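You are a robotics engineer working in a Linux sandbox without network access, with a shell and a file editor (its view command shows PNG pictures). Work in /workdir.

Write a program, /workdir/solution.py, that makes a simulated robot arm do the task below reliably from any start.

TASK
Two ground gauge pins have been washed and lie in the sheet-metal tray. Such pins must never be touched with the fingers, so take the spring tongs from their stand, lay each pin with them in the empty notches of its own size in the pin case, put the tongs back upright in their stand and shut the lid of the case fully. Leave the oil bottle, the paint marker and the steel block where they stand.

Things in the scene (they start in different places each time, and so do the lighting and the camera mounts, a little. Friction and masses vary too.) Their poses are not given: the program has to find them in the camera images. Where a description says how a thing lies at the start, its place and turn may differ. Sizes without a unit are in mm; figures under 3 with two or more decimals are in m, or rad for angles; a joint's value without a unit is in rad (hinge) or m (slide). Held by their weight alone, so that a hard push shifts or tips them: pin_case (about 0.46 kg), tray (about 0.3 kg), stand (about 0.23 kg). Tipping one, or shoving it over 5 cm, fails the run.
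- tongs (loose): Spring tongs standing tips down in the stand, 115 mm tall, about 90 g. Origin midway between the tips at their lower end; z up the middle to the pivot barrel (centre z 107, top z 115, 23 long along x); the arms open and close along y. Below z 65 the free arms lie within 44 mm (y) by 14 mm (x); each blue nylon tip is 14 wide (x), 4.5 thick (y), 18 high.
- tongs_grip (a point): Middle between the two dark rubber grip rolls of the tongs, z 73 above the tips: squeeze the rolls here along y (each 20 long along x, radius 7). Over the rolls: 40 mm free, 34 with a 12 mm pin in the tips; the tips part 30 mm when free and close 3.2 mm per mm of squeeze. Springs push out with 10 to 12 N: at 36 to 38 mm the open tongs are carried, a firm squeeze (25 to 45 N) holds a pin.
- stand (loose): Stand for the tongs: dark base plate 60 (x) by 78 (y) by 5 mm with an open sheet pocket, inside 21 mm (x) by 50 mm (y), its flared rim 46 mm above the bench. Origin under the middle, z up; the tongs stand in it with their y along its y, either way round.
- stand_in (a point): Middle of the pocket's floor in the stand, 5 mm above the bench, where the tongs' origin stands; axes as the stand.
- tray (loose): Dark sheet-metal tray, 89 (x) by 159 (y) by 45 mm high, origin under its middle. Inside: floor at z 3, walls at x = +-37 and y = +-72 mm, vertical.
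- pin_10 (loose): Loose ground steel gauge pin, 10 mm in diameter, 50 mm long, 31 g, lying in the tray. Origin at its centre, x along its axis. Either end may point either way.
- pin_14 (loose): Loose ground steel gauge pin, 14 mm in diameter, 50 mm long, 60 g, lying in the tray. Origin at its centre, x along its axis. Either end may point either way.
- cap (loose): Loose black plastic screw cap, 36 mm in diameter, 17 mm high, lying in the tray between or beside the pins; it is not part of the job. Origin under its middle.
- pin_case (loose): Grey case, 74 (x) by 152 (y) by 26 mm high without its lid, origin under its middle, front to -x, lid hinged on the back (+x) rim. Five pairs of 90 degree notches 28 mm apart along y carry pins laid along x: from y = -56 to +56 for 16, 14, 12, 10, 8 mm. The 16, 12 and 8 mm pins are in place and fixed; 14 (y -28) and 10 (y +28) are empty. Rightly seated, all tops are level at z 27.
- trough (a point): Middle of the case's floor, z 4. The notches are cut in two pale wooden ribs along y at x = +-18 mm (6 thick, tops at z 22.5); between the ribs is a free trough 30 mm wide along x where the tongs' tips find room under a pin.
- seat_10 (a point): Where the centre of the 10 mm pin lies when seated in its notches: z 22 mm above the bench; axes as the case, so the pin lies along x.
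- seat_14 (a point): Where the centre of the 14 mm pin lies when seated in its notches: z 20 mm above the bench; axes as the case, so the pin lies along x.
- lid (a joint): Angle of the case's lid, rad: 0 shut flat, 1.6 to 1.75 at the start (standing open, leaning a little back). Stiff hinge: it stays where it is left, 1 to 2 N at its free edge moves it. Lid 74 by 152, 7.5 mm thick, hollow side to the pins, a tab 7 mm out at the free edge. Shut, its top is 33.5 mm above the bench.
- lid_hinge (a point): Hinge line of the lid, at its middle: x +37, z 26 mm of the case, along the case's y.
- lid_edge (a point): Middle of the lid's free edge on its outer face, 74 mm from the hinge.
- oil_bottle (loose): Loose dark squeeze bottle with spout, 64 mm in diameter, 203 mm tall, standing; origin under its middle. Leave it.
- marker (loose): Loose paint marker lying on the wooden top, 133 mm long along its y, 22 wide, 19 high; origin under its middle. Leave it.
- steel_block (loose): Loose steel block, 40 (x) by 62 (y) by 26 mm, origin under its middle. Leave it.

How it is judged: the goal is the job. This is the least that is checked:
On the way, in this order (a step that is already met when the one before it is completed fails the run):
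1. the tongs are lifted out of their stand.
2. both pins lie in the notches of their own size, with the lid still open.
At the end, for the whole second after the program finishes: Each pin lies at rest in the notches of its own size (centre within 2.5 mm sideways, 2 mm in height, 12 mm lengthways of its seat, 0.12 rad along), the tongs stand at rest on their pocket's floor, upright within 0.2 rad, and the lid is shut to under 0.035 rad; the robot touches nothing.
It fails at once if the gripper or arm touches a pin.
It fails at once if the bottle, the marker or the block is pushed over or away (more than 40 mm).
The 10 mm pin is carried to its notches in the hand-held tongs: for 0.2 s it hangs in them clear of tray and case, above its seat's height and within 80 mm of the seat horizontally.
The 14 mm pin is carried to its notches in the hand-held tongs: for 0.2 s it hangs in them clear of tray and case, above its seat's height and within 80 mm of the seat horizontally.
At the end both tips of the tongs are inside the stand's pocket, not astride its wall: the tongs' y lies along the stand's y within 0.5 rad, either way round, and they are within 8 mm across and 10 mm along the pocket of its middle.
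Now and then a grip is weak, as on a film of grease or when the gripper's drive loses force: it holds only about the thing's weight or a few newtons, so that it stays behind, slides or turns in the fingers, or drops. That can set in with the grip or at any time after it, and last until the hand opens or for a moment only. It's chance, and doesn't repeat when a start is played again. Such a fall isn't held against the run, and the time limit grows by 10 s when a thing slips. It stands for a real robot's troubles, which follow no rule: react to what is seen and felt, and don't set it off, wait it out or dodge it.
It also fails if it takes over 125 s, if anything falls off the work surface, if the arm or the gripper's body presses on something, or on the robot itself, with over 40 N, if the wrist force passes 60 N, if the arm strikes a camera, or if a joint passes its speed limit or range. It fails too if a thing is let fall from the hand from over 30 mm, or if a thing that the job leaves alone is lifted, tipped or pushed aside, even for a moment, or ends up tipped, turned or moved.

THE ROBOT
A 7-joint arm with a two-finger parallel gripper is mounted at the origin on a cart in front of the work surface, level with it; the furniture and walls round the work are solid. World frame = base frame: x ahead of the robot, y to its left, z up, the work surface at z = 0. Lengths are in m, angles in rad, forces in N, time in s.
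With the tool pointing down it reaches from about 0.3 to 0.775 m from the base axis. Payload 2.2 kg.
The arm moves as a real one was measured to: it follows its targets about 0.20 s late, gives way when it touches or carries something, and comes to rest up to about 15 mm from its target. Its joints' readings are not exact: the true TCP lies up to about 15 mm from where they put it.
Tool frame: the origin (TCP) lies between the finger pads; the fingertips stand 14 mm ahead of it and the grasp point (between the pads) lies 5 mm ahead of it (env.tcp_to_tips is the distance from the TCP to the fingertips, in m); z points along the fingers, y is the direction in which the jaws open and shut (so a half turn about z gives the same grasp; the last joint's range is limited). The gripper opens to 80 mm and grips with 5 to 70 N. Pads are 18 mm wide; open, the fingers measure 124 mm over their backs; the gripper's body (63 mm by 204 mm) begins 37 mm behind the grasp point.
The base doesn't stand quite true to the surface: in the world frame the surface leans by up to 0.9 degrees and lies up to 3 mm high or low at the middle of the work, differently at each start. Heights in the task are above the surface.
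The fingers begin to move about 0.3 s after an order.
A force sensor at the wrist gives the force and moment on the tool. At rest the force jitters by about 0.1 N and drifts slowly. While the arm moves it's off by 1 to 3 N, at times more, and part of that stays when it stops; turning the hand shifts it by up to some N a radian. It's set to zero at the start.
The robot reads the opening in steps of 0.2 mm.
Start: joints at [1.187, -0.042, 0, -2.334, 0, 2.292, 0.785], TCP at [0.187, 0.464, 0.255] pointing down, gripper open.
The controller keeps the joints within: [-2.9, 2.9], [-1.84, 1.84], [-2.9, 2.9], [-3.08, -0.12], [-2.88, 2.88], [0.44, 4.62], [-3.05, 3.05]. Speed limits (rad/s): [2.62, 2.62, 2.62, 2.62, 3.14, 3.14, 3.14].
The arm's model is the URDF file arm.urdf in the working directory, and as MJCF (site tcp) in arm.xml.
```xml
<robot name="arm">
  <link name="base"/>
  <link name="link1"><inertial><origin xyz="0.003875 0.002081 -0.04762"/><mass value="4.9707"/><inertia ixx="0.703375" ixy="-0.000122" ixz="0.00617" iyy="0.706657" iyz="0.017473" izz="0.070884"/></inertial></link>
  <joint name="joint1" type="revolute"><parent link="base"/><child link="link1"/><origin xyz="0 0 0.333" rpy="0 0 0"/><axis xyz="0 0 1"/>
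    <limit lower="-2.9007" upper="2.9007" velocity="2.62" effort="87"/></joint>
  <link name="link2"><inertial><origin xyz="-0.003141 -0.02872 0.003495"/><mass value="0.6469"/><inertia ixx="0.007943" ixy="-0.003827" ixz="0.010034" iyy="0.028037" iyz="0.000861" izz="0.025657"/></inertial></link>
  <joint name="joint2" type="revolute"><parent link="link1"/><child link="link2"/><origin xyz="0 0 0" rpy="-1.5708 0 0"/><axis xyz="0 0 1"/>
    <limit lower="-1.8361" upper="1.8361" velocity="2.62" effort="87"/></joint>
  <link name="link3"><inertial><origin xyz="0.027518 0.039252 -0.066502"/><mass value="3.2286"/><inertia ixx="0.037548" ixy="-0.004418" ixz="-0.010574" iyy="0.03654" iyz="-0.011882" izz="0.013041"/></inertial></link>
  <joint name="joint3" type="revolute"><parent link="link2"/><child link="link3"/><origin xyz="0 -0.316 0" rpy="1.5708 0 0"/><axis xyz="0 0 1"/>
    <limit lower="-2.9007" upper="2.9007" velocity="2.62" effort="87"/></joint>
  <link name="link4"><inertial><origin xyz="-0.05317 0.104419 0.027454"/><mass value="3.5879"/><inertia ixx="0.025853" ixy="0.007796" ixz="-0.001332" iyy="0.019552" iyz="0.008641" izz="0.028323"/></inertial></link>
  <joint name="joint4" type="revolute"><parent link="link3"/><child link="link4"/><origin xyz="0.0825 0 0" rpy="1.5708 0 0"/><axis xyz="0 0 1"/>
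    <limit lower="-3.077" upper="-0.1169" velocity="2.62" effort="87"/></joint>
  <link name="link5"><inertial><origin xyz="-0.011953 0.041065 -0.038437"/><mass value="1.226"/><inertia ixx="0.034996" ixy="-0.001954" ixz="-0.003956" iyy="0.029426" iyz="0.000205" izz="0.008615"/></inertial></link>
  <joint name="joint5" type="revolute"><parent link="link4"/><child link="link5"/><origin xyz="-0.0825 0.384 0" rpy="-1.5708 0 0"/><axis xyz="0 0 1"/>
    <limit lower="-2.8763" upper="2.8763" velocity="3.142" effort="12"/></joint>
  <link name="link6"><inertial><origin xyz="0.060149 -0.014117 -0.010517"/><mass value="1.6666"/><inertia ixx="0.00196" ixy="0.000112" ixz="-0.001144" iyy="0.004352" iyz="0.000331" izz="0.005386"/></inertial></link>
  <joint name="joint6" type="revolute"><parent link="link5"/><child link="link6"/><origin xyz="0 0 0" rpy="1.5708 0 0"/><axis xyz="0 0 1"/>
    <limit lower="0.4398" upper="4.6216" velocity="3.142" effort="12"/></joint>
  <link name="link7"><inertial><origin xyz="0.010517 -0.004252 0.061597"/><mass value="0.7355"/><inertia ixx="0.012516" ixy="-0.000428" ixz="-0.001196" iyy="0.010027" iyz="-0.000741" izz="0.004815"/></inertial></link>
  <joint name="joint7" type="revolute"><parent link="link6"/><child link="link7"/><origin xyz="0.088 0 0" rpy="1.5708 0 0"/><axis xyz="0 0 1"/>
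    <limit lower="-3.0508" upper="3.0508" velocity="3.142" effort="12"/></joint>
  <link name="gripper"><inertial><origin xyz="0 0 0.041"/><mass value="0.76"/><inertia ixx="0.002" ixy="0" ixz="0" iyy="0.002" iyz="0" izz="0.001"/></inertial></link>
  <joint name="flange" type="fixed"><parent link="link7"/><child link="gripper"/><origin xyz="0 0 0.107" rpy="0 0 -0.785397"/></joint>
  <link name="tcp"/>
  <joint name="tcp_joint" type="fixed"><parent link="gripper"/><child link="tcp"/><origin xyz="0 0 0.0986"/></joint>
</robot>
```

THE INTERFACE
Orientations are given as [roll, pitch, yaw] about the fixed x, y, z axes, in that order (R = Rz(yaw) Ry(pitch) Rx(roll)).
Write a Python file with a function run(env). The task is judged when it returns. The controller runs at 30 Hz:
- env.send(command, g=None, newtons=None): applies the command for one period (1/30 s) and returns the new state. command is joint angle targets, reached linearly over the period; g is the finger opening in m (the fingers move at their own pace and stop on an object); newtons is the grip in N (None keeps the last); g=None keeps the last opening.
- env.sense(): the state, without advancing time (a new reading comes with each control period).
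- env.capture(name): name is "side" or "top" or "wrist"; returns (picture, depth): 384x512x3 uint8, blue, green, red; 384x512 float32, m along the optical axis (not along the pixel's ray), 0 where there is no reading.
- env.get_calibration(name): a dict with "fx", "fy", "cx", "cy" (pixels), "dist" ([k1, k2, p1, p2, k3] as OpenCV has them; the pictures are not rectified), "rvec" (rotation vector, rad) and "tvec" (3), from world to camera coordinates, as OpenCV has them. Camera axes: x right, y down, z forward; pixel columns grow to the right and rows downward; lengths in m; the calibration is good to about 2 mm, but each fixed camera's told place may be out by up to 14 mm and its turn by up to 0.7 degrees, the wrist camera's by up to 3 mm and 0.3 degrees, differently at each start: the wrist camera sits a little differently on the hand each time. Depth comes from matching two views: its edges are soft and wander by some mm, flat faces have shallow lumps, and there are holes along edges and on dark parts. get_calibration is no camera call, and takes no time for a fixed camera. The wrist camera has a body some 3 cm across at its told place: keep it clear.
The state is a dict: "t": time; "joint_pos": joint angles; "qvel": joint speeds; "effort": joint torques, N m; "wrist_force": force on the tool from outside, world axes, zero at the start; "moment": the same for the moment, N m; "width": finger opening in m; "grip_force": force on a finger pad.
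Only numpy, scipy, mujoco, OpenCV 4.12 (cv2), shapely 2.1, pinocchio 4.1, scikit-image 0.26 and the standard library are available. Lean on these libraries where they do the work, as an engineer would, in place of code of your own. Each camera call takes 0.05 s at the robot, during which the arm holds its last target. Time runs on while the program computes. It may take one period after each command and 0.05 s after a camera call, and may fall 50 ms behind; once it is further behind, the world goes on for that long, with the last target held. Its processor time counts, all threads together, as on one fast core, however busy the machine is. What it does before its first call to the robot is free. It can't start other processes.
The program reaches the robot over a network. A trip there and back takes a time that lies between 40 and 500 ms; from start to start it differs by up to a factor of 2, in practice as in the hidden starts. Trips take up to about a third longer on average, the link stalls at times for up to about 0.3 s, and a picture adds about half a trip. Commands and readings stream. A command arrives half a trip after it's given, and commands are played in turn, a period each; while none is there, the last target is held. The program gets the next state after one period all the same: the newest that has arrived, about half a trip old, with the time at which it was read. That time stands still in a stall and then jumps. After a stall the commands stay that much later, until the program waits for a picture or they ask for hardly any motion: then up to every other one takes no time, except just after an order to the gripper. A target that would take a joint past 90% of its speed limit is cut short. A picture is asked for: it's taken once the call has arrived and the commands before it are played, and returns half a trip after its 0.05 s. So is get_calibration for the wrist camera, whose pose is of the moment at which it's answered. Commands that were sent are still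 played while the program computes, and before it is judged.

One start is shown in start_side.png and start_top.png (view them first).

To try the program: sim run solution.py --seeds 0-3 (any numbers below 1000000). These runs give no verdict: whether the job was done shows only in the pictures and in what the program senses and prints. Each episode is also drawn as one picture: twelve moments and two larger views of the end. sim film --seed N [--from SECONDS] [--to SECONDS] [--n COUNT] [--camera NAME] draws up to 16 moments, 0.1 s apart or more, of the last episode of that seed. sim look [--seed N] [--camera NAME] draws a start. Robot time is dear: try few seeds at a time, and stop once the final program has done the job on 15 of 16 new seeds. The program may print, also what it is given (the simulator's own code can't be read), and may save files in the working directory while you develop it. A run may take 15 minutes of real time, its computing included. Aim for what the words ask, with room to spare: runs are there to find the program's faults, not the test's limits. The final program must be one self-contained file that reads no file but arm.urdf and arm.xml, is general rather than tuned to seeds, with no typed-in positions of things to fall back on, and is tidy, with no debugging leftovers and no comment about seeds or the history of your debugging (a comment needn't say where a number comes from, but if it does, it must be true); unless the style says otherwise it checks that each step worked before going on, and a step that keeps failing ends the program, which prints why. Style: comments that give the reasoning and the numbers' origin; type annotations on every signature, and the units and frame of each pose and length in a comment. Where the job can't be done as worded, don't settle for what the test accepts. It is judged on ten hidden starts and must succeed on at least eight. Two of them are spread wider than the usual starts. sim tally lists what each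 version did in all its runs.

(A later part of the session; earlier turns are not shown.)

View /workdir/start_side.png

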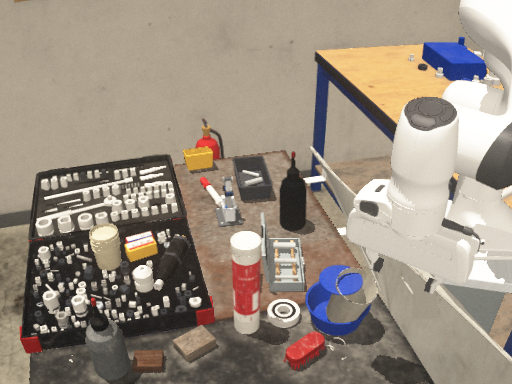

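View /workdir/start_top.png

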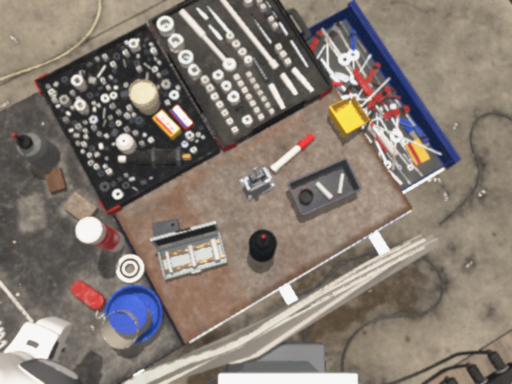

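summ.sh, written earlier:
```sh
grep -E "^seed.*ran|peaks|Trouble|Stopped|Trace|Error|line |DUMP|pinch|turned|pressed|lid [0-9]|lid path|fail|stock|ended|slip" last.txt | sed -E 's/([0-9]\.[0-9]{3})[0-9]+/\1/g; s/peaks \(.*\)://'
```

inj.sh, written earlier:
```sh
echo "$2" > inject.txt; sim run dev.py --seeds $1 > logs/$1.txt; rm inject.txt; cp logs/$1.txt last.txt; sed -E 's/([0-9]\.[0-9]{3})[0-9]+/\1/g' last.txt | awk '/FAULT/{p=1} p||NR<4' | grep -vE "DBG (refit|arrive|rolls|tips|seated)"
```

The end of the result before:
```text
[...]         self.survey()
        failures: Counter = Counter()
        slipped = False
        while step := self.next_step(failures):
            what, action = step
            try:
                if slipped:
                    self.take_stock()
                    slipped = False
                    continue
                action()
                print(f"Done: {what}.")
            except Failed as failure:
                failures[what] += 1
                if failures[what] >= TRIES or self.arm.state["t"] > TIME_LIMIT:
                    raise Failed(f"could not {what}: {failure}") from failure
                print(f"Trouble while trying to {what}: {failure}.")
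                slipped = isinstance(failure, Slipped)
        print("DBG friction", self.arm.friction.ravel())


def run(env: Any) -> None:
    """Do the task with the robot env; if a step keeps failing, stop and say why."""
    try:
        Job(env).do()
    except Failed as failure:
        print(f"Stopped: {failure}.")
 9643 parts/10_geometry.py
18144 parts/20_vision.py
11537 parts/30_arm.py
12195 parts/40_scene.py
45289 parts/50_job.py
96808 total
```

```bash
cd /workdir && cat hook.txt rep.py off.py summ.sh inj.sh; ls pics | tail -20; cat logs/14.txt | tail -50; sim tally
```

View /workdir/pics/film_50_14.png

```text

import pickle as _pk, zlib as _zl, builtins as _b, traceback as _tb
import os as _os
_F=eval(open('inject.txt').read()) if _os.path.exists('inject.txt') else None
class _Env:
    def __init__(s,env):s.e=env;s.log=[];s.pics=[];s.tcp_to_tips=env.tcp_to_tips;s.cal={}
    def fault(s,g,n):
        if not _F or not s.log:return g,n
        kind,thr,nth,delay,dur=_F;st=s.log[-1][4];d=s.__dict__
        on=st['grip_force']>thr
        if on and not d.get('was'):
            d['cnt']=d.get('cnt',0)+1
            if d['cnt']==nth:d['t0']=len(s.log)+delay*30
        d['was']=on
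        k=len(s.log)-d.get('t0',1e9)
        if 0<=k<dur*30 and not d.get('over'):
            if k<1:print('FAULT',kind)
            if g>.045:d['over']=True
            elif kind=='weak':return g,5.
            else:return .046,n
        return g,n
    def sense(s):return s.e.sense()
    def send(s,q,g=None,newtons=None):
        g,newtons=s.fault(g,newtons)
        st=s.e.send(q,g,newtons);a=_ARM[0];s.log.append((np.array(q),a.wanted.copy(),g,newtons,st,a.push.copy()));return st
    def capture(s,n):
        a=s.e.capture(n);s.pics.append((n,a,s.e.sense(),len(s.log)));return a
    def get_calibration(s,n):
        c=s.e.get_calibration(n);s.cal.setdefault(n,c);return c
_ARM=[None];_run=run;_init=Arm.__init__
def _i(self,*a,**k):_ARM[0]=self;_init(self,*a,**k)
Arm.__init__=_i
def print(*a):_b.print('%.1f'%(_ARM[0].state['t'] if _ARM[0] else 0),*a)
np.set_printoptions(precision=4,suppress=True,linewidth=170)
def run(env):
    e=_Env(env)
    try:_run(e)
    except Exception:_b.print(_tb.format_exc())
    h='%08x'%_zl.crc32(e.cal['top']['rvec'].tobytes()) if 'top' in e.cal else 'x'
    _b.print('DUMP',h);_pk.dump((e.log,e.pics,e.cal),open(f'data/{h}.pkl','wb'))
def rep(f,*pairs):
    s=open(f).read()
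    for a,b in pairs:
        assert a in s,a
        s=s.replace(a,b)
    open(f,'w').write(s)
def between(f,a,b,new):
    s=open(f).read();i=s.index(a);j=s.index(b,i);open(f,'w').write(s[:i]+new+s[j:])
import glob,pickle
exec(''.join(open(f).read() for f in sorted(glob.glob('parts/[1-5]*'))))
from lib0 import fk
def load(h):
    log,pics,cal=pickle.load(open(f'data/{h}.pkl','rb'))
    L=Lens(cal['wrist']);mount=inv(fk(log[0][4]['joint_pos'])@HAND_IN_TOOL)@L.pose
    if norm(mount[:3,3])>.12:
        mount=min((inv(fk(l[4]['joint_pos'])@HAND_IN_TOOL)@L.pose for l in log[-150:] if abs(l[4]['qvel']).max()<.015),key=lambda M:norm(M[:3,3]-[.0639,-.0202,.0778]))
    return log,pics,L,mount
def view_at(h,t,corr=(0,0,0)):
    log,pics,L,mount=load(h);n,a,st,k=min(pics,key=lambda p:abs(p[2]['t']-t));H=fk(st['joint_pos'])@HAND_IN_TOOL
    return View(*a,L,H@frame(*-np.array(corr)*1e-3)@mount),H,a
src=open('a5.py').read();exec(src[src.index('def scat'):src.index('L=[]')])
grep -E "^seed.*ran|peaks|Trouble|Stopped|Trace|Error|line |DUMP|pinch|turned|pressed|lid [0-9]|lid path|fail|stock|ended|slip" last.txt | sed -E 's/([0-9]\.[0-9]{3})[0-9]+/\1/g; s/peaks \(.*\)://'
echo "$2" > inject.txt; sim run dev.py --seeds $1 > logs/$1.txt; rm inject.txt; cp logs/$1.txt last.txt; sed -E 's/([0-9]\.[0-9]{3})[0-9]+/\1/g' last.txt | awk '/FAULT/{p=1} p||NR<4' | grep -vE "DBG (refit|arrive|rolls|tips|seated)"
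film_41_4.png
film_42_23.png
film_43_4.png
film_44_6.png
film_45_20.png
film_46_7.png
film_47_8.png
film_48_3.png
film_49_19.png
film_50_14.png
look_1.png
look_2.png
look_3.png
look_4.png
look_5.png
look_6.png
look_7.png
look_8.png
part_0_2.png
part_1_4.png
seed 14: ran (22.02 s, 0.9 s of it while the program computed)
  peaks (forces smoothed over 0.04 s; joint_speed as a share of its limit): {'wrist_N': 2.16, 'joint_speed': 0.59}
  printed:
    4.1 DBG mount [-2.4786  0.1668 -0.7602] 1.0 5760 83.0
    4.1 DBG refit bottle 2033 0.63 [-0.3138 -7.2681 -0.    ] 0.0
    4.1 DBG refit case 4356 0.74 [-0.0045 -3.5078  0.    ] -0.033
    4.1 DBG refit tray 2691 0.83 [ 0.4975 16.9458  0.    ] -0.038
    4.1 DBG refit stand 375 0.83 [-3.9253  3.7723 -0.    ] 0.041
    4.1 DBG travel [0.5527 0.0324 0.1646 3.6012 0.0141 0.0291] via [0.5635 0.0531 0.3791] ends [20. 20.] pen 0.0
    8.0 DBG refit stand 2065 0.94 [ 2.0271  3.8011 -1.4907] -0.005
    8.0 DBG fit tongs 3346 0.9233333333333333
    8.0 DBG tongs 3089 [0.5555 0.0365 0.0041] [ 0.0183 -0.0289  0.9994] [-0.4679  0.8831  0.0341] [-0.1131  3.1749  4.0744]
    9.8 DBG arrive [-0.3081  0.0625  0.5047]
    10.8 DBG grip 0.037596 10.912080556154251
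    11.8 DBG travel [ 0.5631 -0.1677  0.1854  0.7992 -0.0036 -0.0322] via [ 0.5579 -0.0654  0.1854] ends [20. 20.] pen 0.0
    12.1 FAULT open
    12.8 Trouble while trying to lay the 14 mm pin: the grip on the tongs fell to 0.0 N.
    14.2 DBG stock False False 0.037355 0.0
    16.2 DBG travel [ 0.5377 -0.0174  0.2103  0.6994 -0.0083 -0.0343] via [ 0.5482 -0.0434  0.2473] ends [20. 20.] pen 0.0
    18.5 DBG refit case 2200 0.87 [ 0.3041  1.1876 -1.2358] -0.009
    18.5 DBG refit tray 6933 0.98 [ 3.6029  1.5059 -2.3314] -0.002
    18.5 DBG refit stand 2177 1.0 [-1.1475 -0.2784 -0.3286] -0.003
    18.5 DBG fit tongs 4185 0.4177777777777778
    18.5 DBG fit tongs 3576 0.39
    18.5 DBG travel [ 0.5613 -0.166   0.213   0.6903 -0.0071 -0.0284] via [ 0.5503 -0.0916  0.213 ] ends [20. 20.] pen 0.0
    20.5 DBG refit case 0 0.0 [-0.0237 -0.0043 -3.1154] -0.0
    20.5 DBG refit tray 8183 1.0 [-2.7049 -1.3717 -1.5555] 0.005
    20.5 DBG refit stand 939 0.98 [-0.0555 -3.5855 -2.5276] -0.038
    20.5 DBG fit tongs 1565 0.82
    20.5 DBG fit tongs 553 0.9891500904159132
    20.5 DBG tongs 1283 [ 0.5542 -0.0741  0.093 ] [ 0.7498  0.1148 -0.6516] [0.6477 0.074  0.7583] [-44.7773 -93.7033  93.0402]
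    20.5 Trouble while trying to lay the 10 mm pin: there is no room for the hand at the tongs.
    20.5 Trouble while trying to lay the 14 mm pin: there is no room for the hand at the tongs.
    20.5 Trouble while trying to lay the 10 mm pin: there is no room for the hand at the tongs.
    20.5 Trouble while trying to lay the 14 mm pin: there is no room for the hand at the tongs.
    20.5 Trouble while trying to lay the 10 mm pin: there is no room for the hand at the tongs.
    20.5 Stopped: could not lay the 14 mm pin: there is no room for the hand at the tongs.
    DUMP 9c89f09d
seed 14 drawn, picture: /workdir/pics/film_50_14.png
1 run
versions 1-1: 1 runs
version 2, probe1.py: 1 runs, on seeds 0; peak wrist force 1 N, highest fall 0 mm, largest shift of a thing to be left alone 0 mm
version 3, probe2.py: 24 runs, on seeds 0-23; peak wrist force 0 N, highest fall 0 mm, largest shift of a thing to be left alone 0 mm
version 4, probe3.py: 1 runs, on seeds 0; peak wrist force 2 N, highest fall 0 mm, largest shift of a thing to be left alone 0 mm
version 5, dev.py: 1 runs, on seeds 1; peak wrist force 3 N, highest fall 1 mm, largest shift of a thing to be left alone 0 mm
version 6, dev.py: 2 runs, on seeds 2-3; peak wrist force 11 N, highest fall 2 mm, largest shift of a thing to be left alone 0 mm
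version 7, dev.py: 4 runs, on seeds 2,10,16,18; peak wrist force 11 N, highest fall 2 mm, largest shift of a thing to be left alone 0 mm
version 8, dev.py: 6 runs, on seeds 4-5,9-10,16,21; peak wrist force 24 N, highest fall 4 mm, largest shift of a thing to be left alone 0 mm
version 9, dev.py: 2 runs, on seeds 4,23; peak wrist force 14 N, highest fall 2 mm, largest shift of a thing to be left alone 0 mm
version 10, dev.py: 3 runs, on seeds 4,6,20; peak wrist force 12 N, highest fall 1 mm, largest shift of a thing to be left alone 0 mm
version 11, dev.py: 2 runs, on seeds 7-8; peak wrist force 4 N, highest fall 134 mm, largest shift of a thing to be left alone 0 mm
version 12, dev.py: 2 runs, on seeds 3,19; peak wrist force 12 N, highest fall 72 mm, largest shift of a thing to be left alone 0 mm
version 13, dev.py: 1 runs, on seeds 14; peak wrist force 2 N, highest fall 40 mm, largest shift of a thing to be left alone 26 mm
The program as it stands hasn't run.
```

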